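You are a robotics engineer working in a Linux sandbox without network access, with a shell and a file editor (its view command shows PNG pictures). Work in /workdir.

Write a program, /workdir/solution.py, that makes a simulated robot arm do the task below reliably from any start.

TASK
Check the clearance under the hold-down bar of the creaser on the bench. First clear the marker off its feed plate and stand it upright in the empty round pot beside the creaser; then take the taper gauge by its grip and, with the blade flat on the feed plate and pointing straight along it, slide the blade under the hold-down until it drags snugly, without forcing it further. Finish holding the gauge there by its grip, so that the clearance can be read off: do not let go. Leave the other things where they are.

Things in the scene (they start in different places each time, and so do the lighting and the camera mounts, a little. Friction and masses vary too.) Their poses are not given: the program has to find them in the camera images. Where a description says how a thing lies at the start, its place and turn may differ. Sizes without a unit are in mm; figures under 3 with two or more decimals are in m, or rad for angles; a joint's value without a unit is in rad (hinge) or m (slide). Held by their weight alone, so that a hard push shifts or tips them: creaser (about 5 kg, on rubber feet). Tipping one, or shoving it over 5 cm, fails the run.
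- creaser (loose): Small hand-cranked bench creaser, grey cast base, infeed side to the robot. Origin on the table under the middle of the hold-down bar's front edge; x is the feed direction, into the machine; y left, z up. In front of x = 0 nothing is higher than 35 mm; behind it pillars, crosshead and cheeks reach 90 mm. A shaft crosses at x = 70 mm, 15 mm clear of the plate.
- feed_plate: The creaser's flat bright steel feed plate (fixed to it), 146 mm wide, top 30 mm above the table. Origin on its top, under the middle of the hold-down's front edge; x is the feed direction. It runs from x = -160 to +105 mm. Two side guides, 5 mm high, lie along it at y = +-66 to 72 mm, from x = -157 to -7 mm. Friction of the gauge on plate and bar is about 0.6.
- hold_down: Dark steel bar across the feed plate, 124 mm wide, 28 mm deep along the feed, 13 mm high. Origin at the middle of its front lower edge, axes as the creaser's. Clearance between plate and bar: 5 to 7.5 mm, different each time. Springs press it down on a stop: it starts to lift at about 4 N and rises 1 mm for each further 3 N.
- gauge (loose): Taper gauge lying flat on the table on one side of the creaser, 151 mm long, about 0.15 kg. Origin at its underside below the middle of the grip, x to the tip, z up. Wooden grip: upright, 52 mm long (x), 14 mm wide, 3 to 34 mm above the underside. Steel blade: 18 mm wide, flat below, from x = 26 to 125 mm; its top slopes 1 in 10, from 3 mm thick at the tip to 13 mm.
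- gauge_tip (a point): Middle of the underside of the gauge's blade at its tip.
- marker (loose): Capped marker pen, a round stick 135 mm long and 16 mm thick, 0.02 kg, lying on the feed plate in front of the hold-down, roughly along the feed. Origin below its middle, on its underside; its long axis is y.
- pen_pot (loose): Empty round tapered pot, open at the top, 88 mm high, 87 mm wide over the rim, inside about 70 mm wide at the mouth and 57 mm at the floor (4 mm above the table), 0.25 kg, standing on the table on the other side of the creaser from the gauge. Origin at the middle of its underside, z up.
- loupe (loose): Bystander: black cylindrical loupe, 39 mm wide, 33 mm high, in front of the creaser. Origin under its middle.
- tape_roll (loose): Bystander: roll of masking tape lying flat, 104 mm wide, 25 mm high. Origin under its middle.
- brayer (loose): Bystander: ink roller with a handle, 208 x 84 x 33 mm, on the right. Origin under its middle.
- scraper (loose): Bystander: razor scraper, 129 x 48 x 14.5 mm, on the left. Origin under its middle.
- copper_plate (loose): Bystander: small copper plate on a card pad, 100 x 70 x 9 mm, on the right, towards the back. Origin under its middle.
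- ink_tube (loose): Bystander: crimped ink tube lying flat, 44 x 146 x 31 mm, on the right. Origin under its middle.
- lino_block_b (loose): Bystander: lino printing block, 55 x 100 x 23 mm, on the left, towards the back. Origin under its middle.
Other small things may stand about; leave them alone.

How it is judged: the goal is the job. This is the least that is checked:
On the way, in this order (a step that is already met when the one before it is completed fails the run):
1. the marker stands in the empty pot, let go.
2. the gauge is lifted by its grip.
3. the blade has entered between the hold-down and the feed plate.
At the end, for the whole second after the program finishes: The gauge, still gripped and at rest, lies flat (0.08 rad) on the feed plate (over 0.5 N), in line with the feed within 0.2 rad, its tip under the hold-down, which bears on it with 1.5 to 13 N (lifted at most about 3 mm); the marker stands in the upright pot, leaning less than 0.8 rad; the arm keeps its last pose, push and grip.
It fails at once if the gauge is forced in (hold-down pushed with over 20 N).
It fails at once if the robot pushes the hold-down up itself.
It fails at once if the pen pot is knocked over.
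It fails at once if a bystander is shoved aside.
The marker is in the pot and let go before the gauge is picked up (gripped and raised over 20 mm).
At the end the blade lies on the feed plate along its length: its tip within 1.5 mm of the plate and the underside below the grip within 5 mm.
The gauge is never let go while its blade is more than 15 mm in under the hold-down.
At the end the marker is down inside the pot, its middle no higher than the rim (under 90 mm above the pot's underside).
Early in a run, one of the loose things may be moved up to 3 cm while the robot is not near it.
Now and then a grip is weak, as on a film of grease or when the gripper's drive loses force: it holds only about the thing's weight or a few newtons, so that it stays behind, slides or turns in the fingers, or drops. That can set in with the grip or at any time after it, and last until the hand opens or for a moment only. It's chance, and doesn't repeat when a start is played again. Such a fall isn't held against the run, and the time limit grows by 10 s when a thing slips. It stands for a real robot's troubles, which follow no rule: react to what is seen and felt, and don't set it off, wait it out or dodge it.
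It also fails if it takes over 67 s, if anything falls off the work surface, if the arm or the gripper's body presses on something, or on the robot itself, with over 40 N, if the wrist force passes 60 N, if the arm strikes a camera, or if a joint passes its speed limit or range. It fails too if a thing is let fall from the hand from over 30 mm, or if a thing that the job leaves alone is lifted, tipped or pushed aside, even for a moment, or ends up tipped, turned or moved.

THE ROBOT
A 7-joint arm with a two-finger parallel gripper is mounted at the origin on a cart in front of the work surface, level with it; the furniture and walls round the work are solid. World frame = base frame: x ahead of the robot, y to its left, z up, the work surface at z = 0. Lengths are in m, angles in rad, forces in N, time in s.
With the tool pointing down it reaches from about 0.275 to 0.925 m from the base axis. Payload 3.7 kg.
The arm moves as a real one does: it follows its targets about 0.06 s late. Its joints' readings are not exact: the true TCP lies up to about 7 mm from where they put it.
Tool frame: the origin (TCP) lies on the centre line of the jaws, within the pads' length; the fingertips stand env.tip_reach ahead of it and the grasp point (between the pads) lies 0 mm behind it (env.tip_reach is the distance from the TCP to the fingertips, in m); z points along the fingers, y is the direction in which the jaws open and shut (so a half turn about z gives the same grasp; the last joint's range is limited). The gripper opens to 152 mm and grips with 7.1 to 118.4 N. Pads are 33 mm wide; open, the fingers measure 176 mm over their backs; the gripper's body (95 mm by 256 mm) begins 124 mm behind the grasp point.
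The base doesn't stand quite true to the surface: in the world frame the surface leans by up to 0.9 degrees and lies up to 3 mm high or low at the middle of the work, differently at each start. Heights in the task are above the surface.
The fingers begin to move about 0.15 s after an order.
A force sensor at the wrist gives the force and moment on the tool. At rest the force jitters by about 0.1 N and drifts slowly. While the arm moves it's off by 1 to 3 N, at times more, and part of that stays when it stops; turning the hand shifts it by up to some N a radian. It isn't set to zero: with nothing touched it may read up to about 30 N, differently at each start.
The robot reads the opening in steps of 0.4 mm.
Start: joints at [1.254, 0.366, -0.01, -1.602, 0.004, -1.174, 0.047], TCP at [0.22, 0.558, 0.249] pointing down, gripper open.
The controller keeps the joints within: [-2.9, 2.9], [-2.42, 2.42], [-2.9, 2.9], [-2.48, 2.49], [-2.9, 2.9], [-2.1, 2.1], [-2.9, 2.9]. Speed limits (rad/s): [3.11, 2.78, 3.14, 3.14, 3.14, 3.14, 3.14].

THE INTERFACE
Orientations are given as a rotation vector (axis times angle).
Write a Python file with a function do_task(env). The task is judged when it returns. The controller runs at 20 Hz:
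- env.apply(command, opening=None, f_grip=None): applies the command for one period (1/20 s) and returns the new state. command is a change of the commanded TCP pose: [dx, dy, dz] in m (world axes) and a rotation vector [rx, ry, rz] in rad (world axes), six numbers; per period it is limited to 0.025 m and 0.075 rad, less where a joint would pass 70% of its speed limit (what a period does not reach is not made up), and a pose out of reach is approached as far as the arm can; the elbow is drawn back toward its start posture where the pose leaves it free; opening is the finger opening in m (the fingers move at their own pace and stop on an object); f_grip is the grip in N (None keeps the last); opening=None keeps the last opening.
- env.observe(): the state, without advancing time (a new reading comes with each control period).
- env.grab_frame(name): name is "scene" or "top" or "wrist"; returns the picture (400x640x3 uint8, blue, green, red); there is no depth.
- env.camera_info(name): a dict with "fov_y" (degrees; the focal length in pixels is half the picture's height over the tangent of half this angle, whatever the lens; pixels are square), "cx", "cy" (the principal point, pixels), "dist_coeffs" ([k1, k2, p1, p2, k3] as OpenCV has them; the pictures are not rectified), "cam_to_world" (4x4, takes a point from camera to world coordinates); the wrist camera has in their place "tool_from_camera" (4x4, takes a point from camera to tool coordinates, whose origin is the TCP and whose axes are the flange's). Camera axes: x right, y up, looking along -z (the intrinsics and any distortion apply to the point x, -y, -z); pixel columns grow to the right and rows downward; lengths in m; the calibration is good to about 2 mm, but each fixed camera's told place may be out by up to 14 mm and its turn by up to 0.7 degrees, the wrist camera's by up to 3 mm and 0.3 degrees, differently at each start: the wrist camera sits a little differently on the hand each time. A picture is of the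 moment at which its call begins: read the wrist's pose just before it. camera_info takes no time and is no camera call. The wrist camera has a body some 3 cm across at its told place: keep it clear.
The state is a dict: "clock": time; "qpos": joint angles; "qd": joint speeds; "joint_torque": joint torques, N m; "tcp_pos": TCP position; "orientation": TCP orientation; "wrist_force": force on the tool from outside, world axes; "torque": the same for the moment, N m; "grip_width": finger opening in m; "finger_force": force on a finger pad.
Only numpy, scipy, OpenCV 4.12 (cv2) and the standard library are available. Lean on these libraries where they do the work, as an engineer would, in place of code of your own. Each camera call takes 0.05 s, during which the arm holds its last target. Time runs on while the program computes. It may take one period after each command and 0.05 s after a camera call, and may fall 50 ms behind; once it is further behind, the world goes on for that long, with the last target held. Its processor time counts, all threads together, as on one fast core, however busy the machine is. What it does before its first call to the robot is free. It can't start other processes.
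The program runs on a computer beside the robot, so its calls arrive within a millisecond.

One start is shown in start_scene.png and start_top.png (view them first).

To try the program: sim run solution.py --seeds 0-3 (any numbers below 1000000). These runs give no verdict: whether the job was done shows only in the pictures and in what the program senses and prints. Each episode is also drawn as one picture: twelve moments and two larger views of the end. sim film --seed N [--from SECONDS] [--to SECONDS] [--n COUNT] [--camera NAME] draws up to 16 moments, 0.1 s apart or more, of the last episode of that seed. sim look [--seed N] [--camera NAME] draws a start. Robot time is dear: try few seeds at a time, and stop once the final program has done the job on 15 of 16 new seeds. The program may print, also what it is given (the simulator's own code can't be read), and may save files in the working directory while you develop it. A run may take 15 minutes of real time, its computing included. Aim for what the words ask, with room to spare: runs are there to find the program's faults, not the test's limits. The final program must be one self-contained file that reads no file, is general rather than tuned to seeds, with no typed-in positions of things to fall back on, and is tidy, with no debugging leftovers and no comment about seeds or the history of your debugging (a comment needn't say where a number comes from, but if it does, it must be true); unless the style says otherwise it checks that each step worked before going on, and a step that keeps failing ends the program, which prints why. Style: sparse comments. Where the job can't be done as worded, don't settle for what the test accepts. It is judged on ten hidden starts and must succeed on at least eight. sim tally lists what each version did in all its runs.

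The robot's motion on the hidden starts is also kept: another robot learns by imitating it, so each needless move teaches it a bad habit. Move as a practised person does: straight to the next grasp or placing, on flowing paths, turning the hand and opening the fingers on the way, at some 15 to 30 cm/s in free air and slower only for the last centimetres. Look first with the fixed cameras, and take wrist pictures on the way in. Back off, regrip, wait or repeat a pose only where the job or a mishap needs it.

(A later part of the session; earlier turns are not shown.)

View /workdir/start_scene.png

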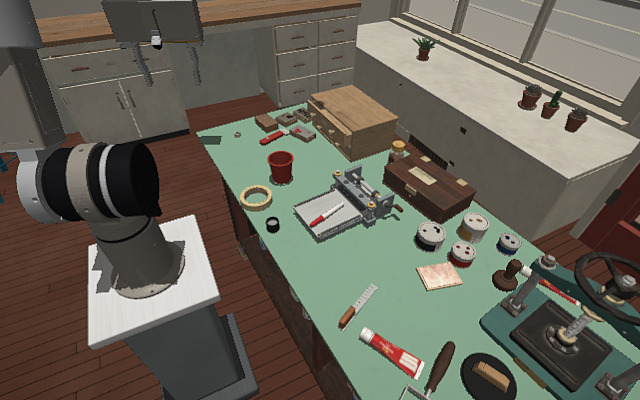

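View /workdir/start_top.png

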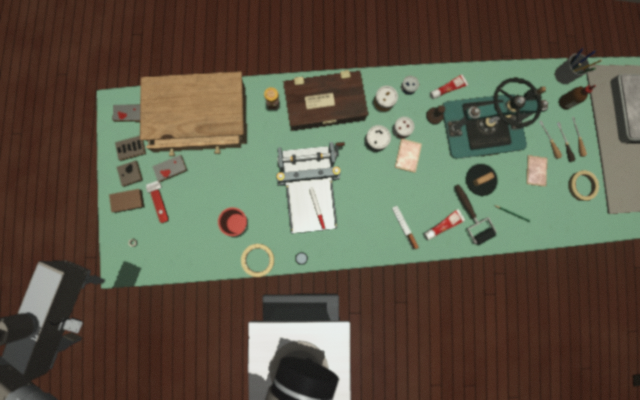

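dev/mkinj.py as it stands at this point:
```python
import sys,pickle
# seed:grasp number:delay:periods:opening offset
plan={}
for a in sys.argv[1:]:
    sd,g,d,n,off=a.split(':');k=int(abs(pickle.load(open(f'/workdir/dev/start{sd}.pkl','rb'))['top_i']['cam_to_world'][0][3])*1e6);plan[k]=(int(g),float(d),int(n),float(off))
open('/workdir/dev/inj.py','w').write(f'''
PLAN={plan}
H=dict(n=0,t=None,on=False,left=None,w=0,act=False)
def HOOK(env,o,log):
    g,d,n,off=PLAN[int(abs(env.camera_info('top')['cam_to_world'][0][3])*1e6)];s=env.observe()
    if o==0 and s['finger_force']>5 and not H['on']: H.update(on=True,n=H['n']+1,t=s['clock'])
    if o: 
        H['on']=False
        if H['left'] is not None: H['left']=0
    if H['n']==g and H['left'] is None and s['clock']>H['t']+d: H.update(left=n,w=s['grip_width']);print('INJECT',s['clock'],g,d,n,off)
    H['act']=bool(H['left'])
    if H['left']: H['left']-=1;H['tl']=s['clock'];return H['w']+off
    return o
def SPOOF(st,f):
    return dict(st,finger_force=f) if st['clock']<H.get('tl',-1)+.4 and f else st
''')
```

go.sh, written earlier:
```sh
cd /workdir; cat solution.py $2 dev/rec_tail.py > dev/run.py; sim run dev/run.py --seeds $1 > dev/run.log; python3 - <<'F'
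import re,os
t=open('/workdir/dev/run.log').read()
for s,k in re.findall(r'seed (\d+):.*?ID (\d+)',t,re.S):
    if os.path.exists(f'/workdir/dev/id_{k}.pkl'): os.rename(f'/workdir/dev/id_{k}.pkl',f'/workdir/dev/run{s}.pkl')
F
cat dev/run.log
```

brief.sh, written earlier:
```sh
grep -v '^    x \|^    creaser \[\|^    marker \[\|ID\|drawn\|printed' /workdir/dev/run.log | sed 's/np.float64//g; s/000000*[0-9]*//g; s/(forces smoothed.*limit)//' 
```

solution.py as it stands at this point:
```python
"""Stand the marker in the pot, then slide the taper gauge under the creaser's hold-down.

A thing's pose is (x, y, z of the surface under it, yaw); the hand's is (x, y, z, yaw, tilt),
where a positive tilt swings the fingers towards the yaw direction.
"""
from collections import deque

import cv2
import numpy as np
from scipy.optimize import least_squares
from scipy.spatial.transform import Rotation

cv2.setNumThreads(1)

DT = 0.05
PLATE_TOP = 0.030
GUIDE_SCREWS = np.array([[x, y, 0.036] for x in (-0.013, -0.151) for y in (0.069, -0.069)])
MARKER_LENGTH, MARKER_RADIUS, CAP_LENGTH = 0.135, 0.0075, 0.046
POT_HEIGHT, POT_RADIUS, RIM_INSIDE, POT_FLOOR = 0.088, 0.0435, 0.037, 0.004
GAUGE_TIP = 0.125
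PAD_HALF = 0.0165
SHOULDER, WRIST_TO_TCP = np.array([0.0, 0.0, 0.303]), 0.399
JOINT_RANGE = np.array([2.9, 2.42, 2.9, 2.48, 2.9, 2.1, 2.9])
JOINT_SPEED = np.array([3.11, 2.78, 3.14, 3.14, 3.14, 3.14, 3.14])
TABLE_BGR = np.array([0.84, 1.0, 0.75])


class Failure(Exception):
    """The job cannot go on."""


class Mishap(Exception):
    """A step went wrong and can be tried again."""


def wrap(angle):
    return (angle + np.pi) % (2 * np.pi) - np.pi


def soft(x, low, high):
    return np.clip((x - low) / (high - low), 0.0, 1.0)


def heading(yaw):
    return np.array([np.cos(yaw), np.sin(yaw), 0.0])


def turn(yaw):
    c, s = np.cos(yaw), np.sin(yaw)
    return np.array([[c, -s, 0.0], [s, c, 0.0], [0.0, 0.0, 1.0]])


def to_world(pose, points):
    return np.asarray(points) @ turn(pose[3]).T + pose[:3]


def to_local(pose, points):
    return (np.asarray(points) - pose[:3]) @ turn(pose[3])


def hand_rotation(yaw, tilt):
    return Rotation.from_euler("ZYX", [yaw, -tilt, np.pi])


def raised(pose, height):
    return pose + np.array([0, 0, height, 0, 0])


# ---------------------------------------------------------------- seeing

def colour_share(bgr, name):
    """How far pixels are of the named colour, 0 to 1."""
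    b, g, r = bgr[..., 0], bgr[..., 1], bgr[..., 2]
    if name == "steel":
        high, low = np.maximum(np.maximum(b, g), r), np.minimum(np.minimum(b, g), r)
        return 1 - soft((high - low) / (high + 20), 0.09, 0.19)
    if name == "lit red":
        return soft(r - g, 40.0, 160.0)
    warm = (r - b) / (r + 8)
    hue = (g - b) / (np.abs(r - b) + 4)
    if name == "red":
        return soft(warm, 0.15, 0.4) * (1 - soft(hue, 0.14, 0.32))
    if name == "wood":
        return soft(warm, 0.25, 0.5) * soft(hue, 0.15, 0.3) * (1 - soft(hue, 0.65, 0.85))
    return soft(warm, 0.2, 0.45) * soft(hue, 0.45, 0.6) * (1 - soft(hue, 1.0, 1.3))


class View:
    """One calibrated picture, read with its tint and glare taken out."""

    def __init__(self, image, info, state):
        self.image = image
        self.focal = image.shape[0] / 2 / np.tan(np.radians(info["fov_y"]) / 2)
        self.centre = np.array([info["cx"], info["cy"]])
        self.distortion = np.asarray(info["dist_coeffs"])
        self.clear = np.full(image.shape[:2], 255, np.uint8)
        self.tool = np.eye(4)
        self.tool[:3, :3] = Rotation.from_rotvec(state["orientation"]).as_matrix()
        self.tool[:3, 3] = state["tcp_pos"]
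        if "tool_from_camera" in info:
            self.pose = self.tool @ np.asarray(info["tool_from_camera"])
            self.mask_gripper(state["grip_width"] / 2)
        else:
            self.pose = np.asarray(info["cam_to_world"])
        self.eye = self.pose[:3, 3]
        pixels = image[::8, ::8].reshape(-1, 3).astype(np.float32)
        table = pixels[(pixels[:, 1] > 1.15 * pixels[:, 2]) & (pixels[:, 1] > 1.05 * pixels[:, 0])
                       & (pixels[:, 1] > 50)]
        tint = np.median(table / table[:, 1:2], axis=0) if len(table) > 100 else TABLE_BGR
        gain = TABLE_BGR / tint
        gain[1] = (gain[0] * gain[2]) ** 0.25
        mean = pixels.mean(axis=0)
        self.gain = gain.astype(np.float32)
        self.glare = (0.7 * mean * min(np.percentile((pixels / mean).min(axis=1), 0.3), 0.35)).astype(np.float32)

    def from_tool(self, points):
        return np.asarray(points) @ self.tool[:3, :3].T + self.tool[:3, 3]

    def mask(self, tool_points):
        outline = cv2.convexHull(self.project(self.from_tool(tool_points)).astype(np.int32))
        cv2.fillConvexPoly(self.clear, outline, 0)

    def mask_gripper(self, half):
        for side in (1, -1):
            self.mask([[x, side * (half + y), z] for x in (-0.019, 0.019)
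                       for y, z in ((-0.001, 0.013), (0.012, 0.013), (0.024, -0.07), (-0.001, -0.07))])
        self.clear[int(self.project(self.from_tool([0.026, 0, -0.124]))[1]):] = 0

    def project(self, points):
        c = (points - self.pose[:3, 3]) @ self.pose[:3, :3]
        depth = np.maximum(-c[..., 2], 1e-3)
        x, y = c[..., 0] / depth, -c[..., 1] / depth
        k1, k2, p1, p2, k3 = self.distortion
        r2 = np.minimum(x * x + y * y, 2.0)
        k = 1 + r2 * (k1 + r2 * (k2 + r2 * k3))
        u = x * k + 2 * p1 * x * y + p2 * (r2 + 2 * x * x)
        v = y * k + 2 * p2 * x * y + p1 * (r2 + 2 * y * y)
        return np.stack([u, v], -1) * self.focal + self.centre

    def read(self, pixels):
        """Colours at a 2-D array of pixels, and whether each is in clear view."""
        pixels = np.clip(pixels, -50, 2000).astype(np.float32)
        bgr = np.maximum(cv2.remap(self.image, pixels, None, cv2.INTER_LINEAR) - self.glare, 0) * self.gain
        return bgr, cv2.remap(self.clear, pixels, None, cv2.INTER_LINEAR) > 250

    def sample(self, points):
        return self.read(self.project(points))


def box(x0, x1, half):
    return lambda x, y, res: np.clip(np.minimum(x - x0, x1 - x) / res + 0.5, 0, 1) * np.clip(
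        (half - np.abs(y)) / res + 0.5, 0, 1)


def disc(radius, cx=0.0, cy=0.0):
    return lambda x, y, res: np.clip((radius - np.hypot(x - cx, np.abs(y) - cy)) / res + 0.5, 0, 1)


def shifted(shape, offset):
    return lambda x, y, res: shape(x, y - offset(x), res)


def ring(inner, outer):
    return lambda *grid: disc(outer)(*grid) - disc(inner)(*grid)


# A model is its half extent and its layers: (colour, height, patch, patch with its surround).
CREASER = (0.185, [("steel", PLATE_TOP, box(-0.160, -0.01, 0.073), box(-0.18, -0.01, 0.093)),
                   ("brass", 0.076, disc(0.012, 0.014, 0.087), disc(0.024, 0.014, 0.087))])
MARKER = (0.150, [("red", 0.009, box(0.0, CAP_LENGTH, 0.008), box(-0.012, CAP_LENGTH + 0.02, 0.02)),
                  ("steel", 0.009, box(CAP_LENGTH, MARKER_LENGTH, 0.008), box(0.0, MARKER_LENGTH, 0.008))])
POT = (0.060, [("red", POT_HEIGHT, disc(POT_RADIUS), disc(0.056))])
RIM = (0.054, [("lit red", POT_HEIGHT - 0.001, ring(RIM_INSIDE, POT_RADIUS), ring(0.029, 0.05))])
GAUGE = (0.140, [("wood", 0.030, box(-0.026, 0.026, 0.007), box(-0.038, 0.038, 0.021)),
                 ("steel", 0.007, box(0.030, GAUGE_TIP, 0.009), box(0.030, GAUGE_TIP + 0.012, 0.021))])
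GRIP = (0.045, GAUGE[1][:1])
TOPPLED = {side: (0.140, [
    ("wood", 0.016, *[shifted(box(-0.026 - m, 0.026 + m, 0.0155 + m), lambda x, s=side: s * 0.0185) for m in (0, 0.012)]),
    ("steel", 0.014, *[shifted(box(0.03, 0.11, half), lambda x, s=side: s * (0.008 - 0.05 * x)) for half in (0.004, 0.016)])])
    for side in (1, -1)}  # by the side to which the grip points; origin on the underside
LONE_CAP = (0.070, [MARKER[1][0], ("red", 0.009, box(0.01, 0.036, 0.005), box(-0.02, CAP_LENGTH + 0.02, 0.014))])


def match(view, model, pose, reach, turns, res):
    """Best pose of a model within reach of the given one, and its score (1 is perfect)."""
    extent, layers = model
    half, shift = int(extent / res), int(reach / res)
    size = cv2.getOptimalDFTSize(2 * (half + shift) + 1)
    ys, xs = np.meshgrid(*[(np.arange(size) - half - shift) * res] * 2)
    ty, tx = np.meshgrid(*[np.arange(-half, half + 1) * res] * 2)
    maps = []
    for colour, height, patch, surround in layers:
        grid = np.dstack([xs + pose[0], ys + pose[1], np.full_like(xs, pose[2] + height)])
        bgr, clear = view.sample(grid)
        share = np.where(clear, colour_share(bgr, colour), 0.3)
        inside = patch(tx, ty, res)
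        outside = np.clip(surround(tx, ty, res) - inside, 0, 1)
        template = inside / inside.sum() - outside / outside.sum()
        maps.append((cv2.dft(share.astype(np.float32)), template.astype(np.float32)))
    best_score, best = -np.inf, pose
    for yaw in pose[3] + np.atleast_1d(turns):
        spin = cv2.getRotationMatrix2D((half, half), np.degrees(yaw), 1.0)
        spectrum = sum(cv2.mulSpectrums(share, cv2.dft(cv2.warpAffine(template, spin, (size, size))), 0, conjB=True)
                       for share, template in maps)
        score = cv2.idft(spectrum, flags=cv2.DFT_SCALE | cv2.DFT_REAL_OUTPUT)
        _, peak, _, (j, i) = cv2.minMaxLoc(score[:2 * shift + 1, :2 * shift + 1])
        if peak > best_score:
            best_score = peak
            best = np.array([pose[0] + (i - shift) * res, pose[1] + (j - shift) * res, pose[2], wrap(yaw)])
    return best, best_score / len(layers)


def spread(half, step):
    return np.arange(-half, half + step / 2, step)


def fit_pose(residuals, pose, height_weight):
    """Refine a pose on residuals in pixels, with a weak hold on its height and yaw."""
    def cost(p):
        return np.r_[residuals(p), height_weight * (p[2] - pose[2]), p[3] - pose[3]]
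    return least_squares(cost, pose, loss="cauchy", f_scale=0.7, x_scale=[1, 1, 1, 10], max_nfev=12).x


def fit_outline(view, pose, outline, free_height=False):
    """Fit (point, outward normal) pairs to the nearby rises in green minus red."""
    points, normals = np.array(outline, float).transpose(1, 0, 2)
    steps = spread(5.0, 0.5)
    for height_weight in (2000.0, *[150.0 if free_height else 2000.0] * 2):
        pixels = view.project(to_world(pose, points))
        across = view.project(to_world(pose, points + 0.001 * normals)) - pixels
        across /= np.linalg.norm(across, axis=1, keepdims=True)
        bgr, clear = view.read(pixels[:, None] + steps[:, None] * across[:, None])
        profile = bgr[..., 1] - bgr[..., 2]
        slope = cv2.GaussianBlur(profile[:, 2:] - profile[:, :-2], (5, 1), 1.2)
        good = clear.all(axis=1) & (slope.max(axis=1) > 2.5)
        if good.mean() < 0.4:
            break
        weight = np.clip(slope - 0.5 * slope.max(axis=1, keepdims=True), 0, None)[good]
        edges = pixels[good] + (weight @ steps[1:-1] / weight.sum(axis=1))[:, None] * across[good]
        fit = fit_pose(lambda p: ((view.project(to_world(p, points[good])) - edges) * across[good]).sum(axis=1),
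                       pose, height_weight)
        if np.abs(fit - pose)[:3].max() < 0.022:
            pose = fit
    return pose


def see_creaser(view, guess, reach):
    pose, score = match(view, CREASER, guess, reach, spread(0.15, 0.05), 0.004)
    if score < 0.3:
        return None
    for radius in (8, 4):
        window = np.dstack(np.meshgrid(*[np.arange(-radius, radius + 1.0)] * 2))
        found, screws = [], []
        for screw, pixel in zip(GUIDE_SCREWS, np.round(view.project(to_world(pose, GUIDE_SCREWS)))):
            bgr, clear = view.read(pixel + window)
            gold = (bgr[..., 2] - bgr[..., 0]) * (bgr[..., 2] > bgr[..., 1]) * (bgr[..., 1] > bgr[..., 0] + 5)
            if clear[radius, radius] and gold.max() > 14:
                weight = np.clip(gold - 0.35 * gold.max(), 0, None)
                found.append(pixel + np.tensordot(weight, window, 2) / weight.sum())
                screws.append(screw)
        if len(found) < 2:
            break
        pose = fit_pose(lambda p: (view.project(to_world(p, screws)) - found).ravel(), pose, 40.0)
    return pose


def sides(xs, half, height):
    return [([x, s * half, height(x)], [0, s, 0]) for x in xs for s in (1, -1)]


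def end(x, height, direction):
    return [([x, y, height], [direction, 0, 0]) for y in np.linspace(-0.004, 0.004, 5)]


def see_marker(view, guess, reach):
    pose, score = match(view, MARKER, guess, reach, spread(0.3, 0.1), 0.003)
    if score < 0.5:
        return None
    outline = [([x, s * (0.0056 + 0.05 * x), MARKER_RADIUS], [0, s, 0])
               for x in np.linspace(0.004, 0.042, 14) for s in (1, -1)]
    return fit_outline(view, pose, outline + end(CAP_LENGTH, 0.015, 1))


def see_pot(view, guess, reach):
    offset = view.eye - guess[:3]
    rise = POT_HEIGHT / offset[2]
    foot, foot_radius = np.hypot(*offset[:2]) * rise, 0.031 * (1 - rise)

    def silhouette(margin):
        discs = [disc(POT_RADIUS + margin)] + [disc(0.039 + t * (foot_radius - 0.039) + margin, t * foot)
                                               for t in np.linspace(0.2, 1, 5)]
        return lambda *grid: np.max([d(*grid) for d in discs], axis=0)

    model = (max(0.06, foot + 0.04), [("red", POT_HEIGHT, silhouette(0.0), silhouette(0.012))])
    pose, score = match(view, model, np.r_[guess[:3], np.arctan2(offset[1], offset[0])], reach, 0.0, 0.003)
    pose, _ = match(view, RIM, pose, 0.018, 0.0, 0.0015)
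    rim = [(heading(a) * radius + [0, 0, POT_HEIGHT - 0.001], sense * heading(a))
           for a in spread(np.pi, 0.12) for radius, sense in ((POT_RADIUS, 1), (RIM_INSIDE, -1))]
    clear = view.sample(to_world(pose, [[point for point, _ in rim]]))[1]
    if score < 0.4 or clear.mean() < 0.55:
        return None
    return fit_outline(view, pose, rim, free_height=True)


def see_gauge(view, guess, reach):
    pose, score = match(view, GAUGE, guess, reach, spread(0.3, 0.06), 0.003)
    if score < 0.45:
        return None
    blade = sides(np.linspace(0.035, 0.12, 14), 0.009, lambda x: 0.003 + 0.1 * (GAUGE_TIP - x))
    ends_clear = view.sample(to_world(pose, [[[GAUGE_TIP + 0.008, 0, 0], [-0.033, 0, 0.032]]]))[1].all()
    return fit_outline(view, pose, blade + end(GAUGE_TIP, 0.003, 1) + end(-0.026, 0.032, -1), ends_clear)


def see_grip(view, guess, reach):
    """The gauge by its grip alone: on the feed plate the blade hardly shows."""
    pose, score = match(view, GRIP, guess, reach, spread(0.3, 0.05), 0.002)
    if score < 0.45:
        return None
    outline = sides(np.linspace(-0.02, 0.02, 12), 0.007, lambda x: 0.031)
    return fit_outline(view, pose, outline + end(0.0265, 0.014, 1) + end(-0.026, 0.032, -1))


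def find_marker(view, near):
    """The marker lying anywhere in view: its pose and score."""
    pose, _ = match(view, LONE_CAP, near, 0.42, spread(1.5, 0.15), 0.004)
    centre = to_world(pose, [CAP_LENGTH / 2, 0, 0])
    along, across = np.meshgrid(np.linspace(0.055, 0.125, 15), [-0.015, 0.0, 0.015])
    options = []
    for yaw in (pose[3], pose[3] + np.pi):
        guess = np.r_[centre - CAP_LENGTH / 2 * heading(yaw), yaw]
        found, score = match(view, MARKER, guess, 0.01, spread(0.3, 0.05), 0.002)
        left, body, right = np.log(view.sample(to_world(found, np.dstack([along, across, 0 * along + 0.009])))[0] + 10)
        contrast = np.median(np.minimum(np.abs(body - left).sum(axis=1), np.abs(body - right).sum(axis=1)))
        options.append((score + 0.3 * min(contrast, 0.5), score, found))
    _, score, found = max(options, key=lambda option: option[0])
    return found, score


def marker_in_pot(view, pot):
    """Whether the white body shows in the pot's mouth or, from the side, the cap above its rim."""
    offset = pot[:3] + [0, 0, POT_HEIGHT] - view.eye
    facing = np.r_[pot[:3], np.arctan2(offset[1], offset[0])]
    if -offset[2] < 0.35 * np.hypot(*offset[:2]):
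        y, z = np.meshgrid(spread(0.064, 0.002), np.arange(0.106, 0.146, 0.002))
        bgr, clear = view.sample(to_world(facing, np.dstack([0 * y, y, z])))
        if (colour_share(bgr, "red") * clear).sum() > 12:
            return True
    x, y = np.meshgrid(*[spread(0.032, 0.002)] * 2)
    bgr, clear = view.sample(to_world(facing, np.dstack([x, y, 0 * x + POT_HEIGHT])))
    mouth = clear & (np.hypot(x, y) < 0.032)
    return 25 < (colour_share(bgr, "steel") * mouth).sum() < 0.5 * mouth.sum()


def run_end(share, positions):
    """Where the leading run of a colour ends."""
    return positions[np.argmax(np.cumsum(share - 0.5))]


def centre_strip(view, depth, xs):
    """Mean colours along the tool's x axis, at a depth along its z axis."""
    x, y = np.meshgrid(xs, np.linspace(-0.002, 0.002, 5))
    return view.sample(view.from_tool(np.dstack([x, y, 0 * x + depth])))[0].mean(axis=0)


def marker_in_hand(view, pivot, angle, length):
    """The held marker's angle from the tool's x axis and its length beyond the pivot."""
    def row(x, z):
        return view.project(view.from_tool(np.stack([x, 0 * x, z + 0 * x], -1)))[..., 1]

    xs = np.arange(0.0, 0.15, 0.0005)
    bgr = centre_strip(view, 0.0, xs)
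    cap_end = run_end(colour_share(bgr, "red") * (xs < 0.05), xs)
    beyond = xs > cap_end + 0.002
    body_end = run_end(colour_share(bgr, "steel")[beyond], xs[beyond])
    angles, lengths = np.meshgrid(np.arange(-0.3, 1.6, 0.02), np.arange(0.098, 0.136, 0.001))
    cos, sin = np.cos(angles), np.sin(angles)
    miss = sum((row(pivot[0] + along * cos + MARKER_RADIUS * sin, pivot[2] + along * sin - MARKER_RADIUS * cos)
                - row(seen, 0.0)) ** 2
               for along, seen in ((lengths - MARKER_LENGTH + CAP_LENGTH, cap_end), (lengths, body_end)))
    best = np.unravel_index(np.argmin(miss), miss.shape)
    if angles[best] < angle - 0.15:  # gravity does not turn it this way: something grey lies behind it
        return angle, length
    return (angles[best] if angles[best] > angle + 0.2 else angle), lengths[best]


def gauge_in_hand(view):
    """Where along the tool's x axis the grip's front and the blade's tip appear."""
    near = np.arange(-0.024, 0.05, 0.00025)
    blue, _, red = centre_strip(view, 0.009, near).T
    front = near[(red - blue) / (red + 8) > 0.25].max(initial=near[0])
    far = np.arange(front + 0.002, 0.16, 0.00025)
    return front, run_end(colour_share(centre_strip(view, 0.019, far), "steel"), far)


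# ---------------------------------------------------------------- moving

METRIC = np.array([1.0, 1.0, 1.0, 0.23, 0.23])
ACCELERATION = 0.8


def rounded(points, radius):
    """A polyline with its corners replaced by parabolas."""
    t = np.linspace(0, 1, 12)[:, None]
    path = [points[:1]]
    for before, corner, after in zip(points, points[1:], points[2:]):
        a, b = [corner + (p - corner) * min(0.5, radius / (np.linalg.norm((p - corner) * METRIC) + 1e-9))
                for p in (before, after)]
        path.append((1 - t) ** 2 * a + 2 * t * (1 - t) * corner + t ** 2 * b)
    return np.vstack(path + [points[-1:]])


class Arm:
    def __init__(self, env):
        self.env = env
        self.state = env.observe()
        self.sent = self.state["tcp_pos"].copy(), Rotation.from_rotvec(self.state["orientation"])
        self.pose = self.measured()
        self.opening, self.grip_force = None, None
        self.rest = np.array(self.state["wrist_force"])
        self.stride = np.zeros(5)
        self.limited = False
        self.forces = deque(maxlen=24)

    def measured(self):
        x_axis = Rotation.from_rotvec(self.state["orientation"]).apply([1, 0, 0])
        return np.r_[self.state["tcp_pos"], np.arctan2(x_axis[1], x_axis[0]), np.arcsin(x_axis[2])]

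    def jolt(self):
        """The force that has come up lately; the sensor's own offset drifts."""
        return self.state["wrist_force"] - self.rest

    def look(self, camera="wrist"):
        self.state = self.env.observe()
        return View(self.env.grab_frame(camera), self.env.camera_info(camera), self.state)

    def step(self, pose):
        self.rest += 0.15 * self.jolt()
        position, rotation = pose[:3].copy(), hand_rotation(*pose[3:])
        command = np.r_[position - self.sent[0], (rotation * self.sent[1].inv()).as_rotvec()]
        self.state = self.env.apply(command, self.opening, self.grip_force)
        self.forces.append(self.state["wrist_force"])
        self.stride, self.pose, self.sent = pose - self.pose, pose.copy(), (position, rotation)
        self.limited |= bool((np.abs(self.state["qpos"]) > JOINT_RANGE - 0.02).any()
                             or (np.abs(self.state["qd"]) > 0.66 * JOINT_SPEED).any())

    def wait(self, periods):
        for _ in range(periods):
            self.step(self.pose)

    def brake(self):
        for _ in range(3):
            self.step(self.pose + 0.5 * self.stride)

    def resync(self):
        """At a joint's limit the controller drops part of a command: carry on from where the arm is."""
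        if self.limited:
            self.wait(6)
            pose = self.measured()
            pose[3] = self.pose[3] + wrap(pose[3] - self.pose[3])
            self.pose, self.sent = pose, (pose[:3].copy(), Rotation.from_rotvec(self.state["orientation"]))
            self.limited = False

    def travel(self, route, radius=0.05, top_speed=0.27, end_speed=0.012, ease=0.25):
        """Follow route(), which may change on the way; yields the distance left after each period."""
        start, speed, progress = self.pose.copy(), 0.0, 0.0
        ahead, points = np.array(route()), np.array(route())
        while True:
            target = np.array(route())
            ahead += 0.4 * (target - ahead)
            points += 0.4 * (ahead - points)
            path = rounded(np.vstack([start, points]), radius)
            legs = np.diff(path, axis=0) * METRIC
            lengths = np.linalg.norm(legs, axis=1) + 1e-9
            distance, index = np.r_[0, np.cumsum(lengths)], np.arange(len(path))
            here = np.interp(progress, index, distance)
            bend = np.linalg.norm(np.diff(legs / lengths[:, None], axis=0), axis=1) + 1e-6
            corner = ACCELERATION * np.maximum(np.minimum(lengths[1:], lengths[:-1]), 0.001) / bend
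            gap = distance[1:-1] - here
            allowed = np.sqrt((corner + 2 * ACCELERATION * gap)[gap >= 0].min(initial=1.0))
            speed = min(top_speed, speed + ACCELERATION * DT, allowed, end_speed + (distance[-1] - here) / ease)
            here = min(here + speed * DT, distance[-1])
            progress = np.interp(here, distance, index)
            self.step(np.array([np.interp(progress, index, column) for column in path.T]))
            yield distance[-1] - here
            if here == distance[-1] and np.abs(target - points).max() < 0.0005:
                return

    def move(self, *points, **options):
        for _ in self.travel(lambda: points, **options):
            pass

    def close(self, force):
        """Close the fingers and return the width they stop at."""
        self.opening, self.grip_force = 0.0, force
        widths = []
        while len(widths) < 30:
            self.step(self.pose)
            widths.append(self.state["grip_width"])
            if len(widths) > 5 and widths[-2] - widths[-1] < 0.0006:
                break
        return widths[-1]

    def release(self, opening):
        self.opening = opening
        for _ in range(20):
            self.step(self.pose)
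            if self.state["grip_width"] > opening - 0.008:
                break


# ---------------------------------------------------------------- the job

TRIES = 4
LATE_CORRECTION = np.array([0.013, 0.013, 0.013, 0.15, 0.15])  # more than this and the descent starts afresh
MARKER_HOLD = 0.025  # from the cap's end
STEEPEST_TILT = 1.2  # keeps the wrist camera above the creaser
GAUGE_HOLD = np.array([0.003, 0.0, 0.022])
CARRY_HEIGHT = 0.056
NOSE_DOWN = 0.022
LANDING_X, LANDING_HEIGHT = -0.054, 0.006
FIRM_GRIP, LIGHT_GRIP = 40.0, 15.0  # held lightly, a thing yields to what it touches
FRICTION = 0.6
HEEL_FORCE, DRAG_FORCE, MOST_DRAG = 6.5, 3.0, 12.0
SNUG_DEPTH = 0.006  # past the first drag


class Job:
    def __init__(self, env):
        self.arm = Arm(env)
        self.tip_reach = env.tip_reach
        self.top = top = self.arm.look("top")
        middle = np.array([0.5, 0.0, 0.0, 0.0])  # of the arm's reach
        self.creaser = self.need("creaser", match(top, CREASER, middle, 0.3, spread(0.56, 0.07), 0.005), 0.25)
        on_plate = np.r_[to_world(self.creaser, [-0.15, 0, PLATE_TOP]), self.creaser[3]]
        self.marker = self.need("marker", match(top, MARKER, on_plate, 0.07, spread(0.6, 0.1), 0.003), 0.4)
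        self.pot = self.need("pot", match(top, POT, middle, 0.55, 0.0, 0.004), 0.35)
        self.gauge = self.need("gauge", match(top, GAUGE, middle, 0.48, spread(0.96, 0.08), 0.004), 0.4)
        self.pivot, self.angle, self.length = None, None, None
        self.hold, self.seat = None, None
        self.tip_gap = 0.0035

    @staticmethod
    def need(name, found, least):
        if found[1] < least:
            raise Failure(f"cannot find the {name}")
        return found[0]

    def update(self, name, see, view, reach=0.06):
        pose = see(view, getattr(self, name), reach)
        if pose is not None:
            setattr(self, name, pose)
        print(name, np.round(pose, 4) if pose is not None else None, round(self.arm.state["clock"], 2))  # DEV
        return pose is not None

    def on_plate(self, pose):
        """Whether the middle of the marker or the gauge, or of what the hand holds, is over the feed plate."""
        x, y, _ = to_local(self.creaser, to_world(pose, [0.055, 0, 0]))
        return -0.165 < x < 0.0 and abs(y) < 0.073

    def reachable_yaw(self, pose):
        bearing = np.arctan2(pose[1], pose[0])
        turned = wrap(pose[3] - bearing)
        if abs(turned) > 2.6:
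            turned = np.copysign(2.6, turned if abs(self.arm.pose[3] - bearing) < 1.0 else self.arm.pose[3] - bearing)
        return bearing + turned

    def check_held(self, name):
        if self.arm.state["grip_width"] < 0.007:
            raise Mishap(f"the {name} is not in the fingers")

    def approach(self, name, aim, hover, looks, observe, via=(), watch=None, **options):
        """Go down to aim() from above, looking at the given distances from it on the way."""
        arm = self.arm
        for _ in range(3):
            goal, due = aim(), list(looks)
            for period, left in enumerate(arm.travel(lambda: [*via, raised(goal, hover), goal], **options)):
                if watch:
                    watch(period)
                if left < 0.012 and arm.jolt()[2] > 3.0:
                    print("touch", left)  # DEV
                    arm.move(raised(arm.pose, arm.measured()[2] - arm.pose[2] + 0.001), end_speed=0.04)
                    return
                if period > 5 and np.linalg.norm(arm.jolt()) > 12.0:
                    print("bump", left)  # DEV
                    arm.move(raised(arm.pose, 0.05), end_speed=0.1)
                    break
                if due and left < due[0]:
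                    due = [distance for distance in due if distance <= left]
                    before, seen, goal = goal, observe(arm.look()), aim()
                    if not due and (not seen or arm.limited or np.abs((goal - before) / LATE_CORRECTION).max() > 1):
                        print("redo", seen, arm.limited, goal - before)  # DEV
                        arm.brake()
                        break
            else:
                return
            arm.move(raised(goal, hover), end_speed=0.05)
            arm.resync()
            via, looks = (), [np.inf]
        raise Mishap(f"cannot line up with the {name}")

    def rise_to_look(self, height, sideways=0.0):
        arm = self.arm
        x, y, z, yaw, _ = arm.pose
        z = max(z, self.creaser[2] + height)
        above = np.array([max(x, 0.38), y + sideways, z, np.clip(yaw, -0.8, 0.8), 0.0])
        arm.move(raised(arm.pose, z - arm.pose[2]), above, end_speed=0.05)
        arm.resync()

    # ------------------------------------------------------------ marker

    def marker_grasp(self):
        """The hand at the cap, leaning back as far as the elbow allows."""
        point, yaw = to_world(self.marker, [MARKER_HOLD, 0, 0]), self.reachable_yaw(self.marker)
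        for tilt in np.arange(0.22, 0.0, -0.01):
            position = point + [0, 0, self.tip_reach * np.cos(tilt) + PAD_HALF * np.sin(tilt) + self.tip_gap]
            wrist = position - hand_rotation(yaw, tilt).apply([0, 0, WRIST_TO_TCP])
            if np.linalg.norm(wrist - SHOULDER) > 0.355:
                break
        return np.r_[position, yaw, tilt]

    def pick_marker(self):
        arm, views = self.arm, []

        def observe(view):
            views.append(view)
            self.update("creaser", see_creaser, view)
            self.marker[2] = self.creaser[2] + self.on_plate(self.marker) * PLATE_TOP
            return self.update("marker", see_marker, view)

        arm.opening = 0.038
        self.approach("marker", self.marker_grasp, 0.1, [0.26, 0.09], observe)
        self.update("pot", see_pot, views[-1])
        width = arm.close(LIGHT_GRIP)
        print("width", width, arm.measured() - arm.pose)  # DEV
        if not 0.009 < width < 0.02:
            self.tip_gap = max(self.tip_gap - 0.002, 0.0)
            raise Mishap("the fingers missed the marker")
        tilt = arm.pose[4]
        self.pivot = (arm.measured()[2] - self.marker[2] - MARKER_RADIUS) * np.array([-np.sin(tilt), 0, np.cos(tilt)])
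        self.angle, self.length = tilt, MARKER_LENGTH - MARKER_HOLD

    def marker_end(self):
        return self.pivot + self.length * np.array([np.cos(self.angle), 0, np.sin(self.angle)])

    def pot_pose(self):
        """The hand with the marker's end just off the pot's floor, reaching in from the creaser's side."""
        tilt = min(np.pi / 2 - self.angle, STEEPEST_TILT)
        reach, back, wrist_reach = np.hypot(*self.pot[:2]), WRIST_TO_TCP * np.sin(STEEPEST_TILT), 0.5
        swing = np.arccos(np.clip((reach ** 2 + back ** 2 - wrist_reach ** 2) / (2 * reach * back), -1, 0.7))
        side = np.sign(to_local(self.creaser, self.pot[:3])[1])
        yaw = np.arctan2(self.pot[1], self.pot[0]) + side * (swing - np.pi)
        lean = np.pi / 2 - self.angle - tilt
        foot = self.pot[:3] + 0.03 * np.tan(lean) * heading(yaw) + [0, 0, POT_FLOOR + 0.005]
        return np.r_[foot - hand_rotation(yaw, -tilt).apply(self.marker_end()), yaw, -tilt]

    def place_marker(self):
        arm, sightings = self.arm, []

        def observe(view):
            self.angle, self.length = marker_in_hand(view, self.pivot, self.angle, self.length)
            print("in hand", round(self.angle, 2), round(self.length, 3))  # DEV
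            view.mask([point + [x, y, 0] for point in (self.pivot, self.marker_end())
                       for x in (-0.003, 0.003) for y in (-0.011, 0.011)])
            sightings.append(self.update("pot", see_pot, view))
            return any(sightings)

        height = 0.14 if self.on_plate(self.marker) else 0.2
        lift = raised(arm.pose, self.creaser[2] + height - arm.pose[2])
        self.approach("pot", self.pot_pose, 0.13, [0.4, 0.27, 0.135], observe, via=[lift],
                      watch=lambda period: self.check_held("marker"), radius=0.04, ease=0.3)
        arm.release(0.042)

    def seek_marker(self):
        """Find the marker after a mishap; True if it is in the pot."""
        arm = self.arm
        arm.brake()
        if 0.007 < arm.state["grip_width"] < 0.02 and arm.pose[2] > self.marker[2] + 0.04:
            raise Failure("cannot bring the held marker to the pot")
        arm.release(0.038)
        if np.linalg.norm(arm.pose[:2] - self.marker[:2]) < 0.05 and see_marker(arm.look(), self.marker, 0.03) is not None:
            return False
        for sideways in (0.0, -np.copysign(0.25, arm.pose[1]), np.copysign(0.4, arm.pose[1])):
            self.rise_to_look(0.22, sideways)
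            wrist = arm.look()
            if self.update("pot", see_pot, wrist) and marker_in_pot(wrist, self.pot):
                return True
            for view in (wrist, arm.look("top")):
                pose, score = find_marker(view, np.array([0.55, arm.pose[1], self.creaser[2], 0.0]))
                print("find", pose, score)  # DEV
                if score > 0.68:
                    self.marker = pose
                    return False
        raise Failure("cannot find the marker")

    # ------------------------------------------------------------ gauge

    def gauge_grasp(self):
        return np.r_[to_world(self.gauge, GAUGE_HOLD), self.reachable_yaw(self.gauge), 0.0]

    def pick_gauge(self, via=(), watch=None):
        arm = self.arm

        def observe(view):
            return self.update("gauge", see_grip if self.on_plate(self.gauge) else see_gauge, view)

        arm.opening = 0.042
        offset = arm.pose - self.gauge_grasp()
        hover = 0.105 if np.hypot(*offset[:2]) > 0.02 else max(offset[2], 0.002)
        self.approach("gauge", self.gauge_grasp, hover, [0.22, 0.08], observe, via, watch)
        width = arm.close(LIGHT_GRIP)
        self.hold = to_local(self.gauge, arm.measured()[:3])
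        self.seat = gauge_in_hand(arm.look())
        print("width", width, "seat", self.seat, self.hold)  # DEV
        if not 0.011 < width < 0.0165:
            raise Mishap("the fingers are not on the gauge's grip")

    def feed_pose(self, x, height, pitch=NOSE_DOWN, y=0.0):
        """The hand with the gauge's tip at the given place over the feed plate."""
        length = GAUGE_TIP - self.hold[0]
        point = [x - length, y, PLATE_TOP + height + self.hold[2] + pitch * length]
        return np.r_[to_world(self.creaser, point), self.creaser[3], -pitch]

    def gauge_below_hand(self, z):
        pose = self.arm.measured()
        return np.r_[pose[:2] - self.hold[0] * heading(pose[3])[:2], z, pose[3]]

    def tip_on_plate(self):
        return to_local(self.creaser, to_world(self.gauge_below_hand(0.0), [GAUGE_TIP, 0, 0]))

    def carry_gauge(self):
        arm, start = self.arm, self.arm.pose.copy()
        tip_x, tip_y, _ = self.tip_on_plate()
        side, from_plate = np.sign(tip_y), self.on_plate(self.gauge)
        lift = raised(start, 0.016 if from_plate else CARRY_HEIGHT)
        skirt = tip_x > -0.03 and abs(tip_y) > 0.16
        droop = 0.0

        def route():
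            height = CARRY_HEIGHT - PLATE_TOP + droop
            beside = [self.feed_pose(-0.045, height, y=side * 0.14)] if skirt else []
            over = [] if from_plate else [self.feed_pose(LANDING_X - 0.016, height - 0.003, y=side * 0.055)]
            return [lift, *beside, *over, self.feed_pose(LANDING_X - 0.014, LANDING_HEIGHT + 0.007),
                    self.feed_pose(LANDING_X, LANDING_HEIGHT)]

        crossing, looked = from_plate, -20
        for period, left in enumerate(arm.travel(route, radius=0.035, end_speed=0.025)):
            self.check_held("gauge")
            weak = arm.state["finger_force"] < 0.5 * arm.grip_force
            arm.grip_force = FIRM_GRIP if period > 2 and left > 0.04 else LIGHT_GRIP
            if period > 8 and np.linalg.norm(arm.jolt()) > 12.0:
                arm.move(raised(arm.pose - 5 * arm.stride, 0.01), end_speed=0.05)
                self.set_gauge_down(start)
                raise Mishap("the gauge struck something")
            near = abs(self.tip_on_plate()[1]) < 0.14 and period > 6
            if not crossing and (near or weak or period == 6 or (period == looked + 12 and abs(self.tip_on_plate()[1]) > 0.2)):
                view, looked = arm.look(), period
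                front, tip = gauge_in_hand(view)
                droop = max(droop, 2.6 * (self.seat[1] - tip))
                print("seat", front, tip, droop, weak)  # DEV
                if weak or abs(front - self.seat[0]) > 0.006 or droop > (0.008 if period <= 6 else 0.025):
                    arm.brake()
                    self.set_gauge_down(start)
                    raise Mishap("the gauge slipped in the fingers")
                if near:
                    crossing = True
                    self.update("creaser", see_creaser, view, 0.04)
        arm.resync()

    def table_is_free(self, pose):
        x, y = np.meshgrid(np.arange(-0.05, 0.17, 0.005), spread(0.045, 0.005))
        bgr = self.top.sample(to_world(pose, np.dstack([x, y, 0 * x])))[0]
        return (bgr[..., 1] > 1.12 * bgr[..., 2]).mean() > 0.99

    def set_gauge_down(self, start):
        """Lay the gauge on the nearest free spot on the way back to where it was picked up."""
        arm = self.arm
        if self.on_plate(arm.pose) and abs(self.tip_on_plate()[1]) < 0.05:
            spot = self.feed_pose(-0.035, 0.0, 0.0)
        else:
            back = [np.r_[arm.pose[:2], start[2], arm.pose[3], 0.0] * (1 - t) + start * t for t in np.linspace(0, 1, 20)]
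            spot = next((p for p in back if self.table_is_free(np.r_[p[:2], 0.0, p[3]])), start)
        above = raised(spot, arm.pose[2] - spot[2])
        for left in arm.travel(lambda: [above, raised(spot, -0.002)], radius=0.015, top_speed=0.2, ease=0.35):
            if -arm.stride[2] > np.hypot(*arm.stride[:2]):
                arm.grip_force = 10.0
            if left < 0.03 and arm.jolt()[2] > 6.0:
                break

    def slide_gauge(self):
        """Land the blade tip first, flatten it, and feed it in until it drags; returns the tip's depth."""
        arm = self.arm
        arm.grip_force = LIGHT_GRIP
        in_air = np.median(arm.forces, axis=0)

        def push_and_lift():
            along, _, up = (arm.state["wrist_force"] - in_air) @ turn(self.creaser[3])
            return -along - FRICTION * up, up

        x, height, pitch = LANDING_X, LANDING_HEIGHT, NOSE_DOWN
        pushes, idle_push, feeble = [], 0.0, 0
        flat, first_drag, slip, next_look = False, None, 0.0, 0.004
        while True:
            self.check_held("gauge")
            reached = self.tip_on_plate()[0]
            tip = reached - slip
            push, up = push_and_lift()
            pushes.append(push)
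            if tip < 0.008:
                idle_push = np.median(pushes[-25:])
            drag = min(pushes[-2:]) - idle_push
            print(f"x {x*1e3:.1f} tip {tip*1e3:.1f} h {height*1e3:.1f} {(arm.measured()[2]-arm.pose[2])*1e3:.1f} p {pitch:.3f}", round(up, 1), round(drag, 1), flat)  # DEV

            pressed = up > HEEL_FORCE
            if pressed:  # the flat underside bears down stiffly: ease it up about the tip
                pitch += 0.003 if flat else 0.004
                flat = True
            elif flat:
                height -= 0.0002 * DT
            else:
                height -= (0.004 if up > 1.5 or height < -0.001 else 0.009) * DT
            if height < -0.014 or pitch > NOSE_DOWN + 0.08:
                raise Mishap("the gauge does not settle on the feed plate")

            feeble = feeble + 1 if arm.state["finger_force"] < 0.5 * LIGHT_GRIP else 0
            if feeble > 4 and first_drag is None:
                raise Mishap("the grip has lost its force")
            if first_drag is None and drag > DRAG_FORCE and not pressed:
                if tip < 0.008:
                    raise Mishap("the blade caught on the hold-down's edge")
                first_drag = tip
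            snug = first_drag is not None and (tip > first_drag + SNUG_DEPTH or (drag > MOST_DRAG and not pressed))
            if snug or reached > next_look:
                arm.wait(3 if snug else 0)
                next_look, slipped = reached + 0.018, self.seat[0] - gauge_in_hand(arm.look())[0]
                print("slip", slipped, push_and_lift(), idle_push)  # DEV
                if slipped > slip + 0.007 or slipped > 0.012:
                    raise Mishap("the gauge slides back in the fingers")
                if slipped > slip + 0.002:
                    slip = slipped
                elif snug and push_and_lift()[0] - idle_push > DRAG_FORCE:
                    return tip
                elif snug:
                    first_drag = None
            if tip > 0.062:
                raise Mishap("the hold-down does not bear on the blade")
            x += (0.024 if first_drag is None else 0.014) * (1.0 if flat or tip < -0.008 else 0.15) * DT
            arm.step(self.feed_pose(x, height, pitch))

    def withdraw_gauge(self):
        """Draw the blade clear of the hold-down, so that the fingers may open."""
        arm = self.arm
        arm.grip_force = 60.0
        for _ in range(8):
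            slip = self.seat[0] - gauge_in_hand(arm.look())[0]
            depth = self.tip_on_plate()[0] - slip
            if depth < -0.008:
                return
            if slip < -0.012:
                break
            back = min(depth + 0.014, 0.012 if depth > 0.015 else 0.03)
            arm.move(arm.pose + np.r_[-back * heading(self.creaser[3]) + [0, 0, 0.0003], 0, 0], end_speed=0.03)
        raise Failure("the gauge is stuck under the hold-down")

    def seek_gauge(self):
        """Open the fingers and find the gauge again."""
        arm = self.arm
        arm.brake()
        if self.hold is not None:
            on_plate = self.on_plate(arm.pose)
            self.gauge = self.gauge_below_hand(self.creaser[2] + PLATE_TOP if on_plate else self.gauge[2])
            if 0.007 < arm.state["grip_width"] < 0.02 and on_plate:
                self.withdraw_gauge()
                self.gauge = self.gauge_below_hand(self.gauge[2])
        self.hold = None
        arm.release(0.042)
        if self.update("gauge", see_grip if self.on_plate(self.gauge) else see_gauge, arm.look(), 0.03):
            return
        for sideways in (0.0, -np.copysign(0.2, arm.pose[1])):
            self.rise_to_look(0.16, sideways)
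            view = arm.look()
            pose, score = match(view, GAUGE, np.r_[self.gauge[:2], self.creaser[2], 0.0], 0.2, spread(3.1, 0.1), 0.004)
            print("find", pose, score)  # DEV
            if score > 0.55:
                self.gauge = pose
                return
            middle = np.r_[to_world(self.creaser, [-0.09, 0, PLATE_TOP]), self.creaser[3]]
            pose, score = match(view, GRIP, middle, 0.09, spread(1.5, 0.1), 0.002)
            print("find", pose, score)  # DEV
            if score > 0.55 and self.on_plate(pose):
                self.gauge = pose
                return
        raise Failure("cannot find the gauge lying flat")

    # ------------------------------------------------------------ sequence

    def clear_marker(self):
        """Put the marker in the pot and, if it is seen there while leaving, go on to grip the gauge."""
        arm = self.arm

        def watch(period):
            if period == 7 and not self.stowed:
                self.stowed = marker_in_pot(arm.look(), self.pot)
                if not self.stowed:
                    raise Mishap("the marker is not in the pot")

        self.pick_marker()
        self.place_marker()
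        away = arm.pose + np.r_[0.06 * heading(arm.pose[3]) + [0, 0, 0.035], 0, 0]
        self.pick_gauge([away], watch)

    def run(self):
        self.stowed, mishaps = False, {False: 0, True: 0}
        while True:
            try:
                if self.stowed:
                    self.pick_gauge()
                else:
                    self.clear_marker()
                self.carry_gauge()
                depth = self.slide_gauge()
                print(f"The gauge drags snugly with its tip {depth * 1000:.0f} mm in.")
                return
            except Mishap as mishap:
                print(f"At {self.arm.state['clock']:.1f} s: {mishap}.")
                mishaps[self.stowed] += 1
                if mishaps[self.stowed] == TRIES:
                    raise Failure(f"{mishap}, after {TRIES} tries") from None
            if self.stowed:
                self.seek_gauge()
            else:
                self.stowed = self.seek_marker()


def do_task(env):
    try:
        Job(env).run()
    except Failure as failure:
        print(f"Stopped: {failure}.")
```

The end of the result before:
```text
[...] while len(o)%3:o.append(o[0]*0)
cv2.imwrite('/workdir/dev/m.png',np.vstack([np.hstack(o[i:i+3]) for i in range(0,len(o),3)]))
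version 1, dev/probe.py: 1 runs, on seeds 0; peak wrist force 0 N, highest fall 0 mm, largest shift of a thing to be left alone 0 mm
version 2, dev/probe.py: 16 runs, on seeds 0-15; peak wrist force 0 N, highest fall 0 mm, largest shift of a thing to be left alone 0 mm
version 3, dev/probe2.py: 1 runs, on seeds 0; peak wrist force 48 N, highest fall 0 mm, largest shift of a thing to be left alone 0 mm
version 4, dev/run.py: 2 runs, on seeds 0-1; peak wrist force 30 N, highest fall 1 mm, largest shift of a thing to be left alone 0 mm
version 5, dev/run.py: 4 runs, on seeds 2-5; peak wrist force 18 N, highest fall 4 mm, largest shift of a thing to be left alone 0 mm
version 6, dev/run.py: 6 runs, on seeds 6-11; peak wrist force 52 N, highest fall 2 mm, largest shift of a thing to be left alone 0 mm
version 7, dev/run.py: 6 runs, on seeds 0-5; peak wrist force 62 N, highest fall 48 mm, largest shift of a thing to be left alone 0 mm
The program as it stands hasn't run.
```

```bash
cd /workdir && cat > /tmp/e1.py <<'EOF'
exec(open('dev/ed.py').read())
rep('''TOPPLED = {side: (0.140, [
    ("wood", 0.016, *[shifted(box(-0.026 - m, 0.026 + m, 0.0155 + m), lambda x, s=side: s * 0.0185) for m in (0, 0.012)]),
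    ("steel", 0.014, *[shifted(box(0.03, 0.11, half), lambda x, s=side: s * (0.008 - 0.05 * x)) for half in (0.004, 0.016)])])
    for side in (1, -1)}  # by the side to which the grip points; origin on the underside
LONE_CAP = (0.070, [MARKER[1][0], ("red", 0.009, box(0.01, 0.036, 0.005), box(-0.02, CAP_LENGTH + 0.02, 0.014))])
''','''LONE_CAP = (0.070, [MARKER[1][0], ("red", 0.009, box(0.01, 0.036, 0.005), box(-0.02, CAP_LENGTH + 0.02, 0.014))])


def toppled_gauge(side):
    """The gauge with its grip lying to the left (1) or the right (-1) of its underside."""
    grip = [shifted(box(-0.026 - m, 0.026 + m, 0.0155 + m), lambda x: side * 0.0185) for m in (0, 0.012)]
    blade = [shifted(box(0.03, 0.11, half), lambda x: side * (0.008 - 0.05 * x)) for half in (0.004, 0.016)]
    return 0.140, [("wood", 0.016, *grip), ("steel", 0.014, *blade)]
''')
rep('''def marker_in_pot(view, pot):''','''def find_gauge(view, near, reach, turns, res):
    """The gauge on the table: its pose, its score and the side it has toppled to (0 if none)."""
    options = [(*match(view, toppled_gauge(side) if side else GAUGE, near, reach, turns, res), side)
               for side in (0, 1, -1)]
    print("find", options)  # DEV
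    return max(options, key=lambda option: option[1])


def marker_in_pot(view, pot):''')
rep('''        pose = see(view, getattr(self, name), reach)
        if pose is not None:
            setattr(self, name, pose)
''','''        pose = see(view, getattr(self, name), reach)
        if pose is not None:
            level = self.creaser[2] + (name in ("marker", "gauge") and self.on_plate(pose)) * PLATE_TOP
            print("dz", name, round(pose[2] - level, 4))  # DEV
            pose[2] = np.clip(pose[2], level - LEVEL_DOUBT, level + LEVEL_DOUBT)
            setattr(self, name, pose)
''')
rep('''TRIES = 4
''','''TRIES = 4
LEVEL_DOUBT = 0.011  # how far the surface under a thing can seem off the creaser's
''')
rep('''        self.hold = to_local(self.gauge, arm.measured()[:3])
        self.seat = gauge_in_hand(arm.look())
''','''        self.hold = to_local(self.gauge, arm.measured()[:3])
        self.seat = gauge_in_hand(arm.look())
        print("holdx", self.hold[0], GRIP_FRONT - self.seat[0])  # DEV
        self.hold[0] += np.clip(GRIP_FRONT - self.seat[0] - self.hold[0], -0.006, 0.006)
''')
rep("GAUGE_TIP = 0.125\n","GAUGE_TIP, GRIP_FRONT = 0.125, 0.0264\n")
rep("end(0.0265, 0.014, 1)","end(GRIP_FRONT, 0.014, 1)")
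rep('''                print("seat", front, tip, droop, weak)  # DEV
''','''                print("seat", front, tip, droop, weak)  # DEV
                if front < -0.02:
                    raise Mishap("the gauge is not in the fingers")
''')
rep('''top_speed=0.2, ease=0.35):
''','''top_speed=0.2, ease=0.35):
            self.check_held("gauge")
''')
a=s.index('    def seek_gauge(self):'); b=s.index('    # ------------------------------------------------------------ sequence')
s=s[:a]+'''    def stand_gauge_up(self, side):
        """Pinch the toppled gauge's grip end to end and roll it over its lower edge until it drops upright."""
        arm = self.arm
        yaw = self.reachable_yaw(self.gauge + [0, 0, 0, side * np.pi / 2])

        def rolled(angle):
            out, up, _ = turn(angle) @ [0.036, 0.017, 0.0]
            return np.r_[to_world(self.gauge, [0.0, side * out, up + 0.004 * angle]), yaw, angle - 0.15]

        arm.opening = 0.076
        self.approach("toppled gauge", lambda: rolled(0.0), 0.07, [], lambda view: True)
        if not 0.048 < arm.close(LIGHT_GRIP) < 0.056:
            raise Mishap("the fingers missed the toppled gauge")
        arm.move(*[rolled(angle) for angle in np.linspace(0.15, 0.9, 6)], top_speed=0.18, end_speed=0.05)
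        arm.release(0.076)
        arm.move(raised(arm.pose, 0.03), end_speed=0.1)
        self.gauge[:3] = to_world(self.gauge, [0.0, -side * 0.009, 0.0])

    def see_gauge_upright(self):
        """Look at the gauge from straight above and stand it up if it has toppled; False if it is not there."""
        arm = self.arm
        for _ in range(3):
            arm.opening = 0.09
            arm.move(raised(self.gauge_grasp(), 0.105), end_speed=0.03)
            arm.resync()
            pose, score, side = find_gauge(arm.look(), self.gauge, 0.04, spread(0.3, 0.04), 0.002)
            if score < 0.5:
                return False
            self.gauge = pose
            if not side:
                return True
            self.stand_gauge_up(side)
        raise Failure("cannot stand the toppled gauge up")

    def seek_gauge(self):
        """Open the fingers and find the gauge again."""
        arm = self.arm
        arm.brake()
        if self.hold is not None:
            on_plate = self.on_plate(arm.pose)
            if 0.007 < arm.state["grip_width"] < 0.02 and on_plate:
                self.withdraw_gauge()
            self.gauge = self.gauge_below_hand(self.creaser[2] + PLATE_TOP if on_plate else self.gauge_level)
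        self.hold = None
        arm.release(max(0.042, arm.state["grip_width"] + 0.02))
        see = see_grip if self.on_plate(self.gauge) else see_gauge
        if arm.pose[2] < self.gauge_grasp()[2] + 0.014 and self.update("gauge", see, arm.look(), 0.03):
            return
        near = np.r_[self.gauge[:2], self.gauge_level, 0.0]
        middle = np.r_[to_world(self.creaser, [-0.09, 0, PLATE_TOP]), self.creaser[3]]
        for sideways in (0.0, -np.copysign(0.2, arm.pose[1])):
            self.rise_to_look(0.16, sideways)
            view = arm.look()
            self.gauge, score, _ = find_gauge(view, near, 0.2, spread(3.1, 0.1), 0.004)
            if score > 0.5 and not self.on_plate(self.gauge) and self.see_gauge_upright():
                return
            self.gauge, score = match(view, GRIP, middle, 0.09, spread(1.5, 0.1), 0.002)
            print("find", self.gauge, score)  # DEV
            if score > 0.55 and self.on_plate(self.gauge):
                return
        raise Failure("cannot find the gauge")

'''+s[b:]
rep('''        self.hold, self.seat = None, None
''','''        self.hold, self.seat, self.gauge_level = None, None, 0.0
''')
rep('''        self.approach("gauge", self.gauge_grasp, hover, [0.22, 0.08], observe, via, watch)
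''','''        self.approach("gauge", self.gauge_grasp, hover, [0.22, 0.08], observe, via, watch)
        if not self.on_plate(self.gauge):
            self.gauge_level = self.gauge[2]
''')
a=s.index('    def run(self):'); b=s.index('def do_task')
s=s[:a]+'''    def run(self):
        mishaps = {False: 0, True: 0}  # before and after the marker is stowed
        while True:
            try:
                if mishaps[self.stowed] and self.stowed:
                    self.seek_gauge()
                elif mishaps[self.stowed]:
                    self.stowed = self.seek_marker()
                if self.stowed:
                    self.pick_gauge()
                else:
                    self.clear_marker()
                self.carry_gauge()
                depth = self.slide_gauge()
                print(f"The gauge drags snugly with its tip {depth * 1000:.0f} mm in.")
                return
            except Mishap as mishap:
                print(f"At {self.arm.state['clock']:.1f} s: {mishap}.")
                mishaps[self.stowed] += 1
                if mishaps[self.stowed] == TRIES:
                    raise Failure(f"{mishap}, after {TRIES} tries") from None


'''+s[b:]
rep('''        self.tip_gap = 0.0035
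''','''        self.tip_gap = 0.0035
        self.stowed = False
''')
save()
EOF
python3 /tmp/e1.py && python3 dev/mkinj.py 3:2:0.9:6:0.004 && bash dev/go.sh 3 dev/inj.py >/dev/null; bash dev/brief.sh
```

```text
seed 3: stopped at 10.82 s: the force at the wrist passed 60 N (10.82 s, 0.06 s of it while the program computed)
  peaks : {'wrist_N': 80.76, 'joint_speed': 0.33}
    dz creaser -0.0033
    dz marker -0.0
    dz creaser -0.001
    dz marker -0.0
    pot None 3.76
    width 0.012416 [ 0.0004  0.0004  0.0009 -0.0001  0.002 ]
    At 4.4 s: the marker is not in the fingers.
    dz creaser 0.0001
    dz marker 0.0001
    dz creaser -0.0001
    dz marker 0.0
    pot None 6.31
    width 0.012416 [0.0005 0.0005 0.0009 0.0001 0.002 ]
    INJECT 7.6083 2 0.9 6 0.004
    At 8.2 s: the marker is not in the fingers.
    dz pot 0.0025
    pot [ 0.5146  0.3161 -0.0018 -1.8109] 9.56
    find [ 0.484   0.1074 -0.0044 -0.75  ] 0.8559643626213074
    dz creaser 0.0003
    dz marker 0.0
    dz creaser 0.0002
    dz marker 0.0001
    bump 0.01457696307439832
1 run
```

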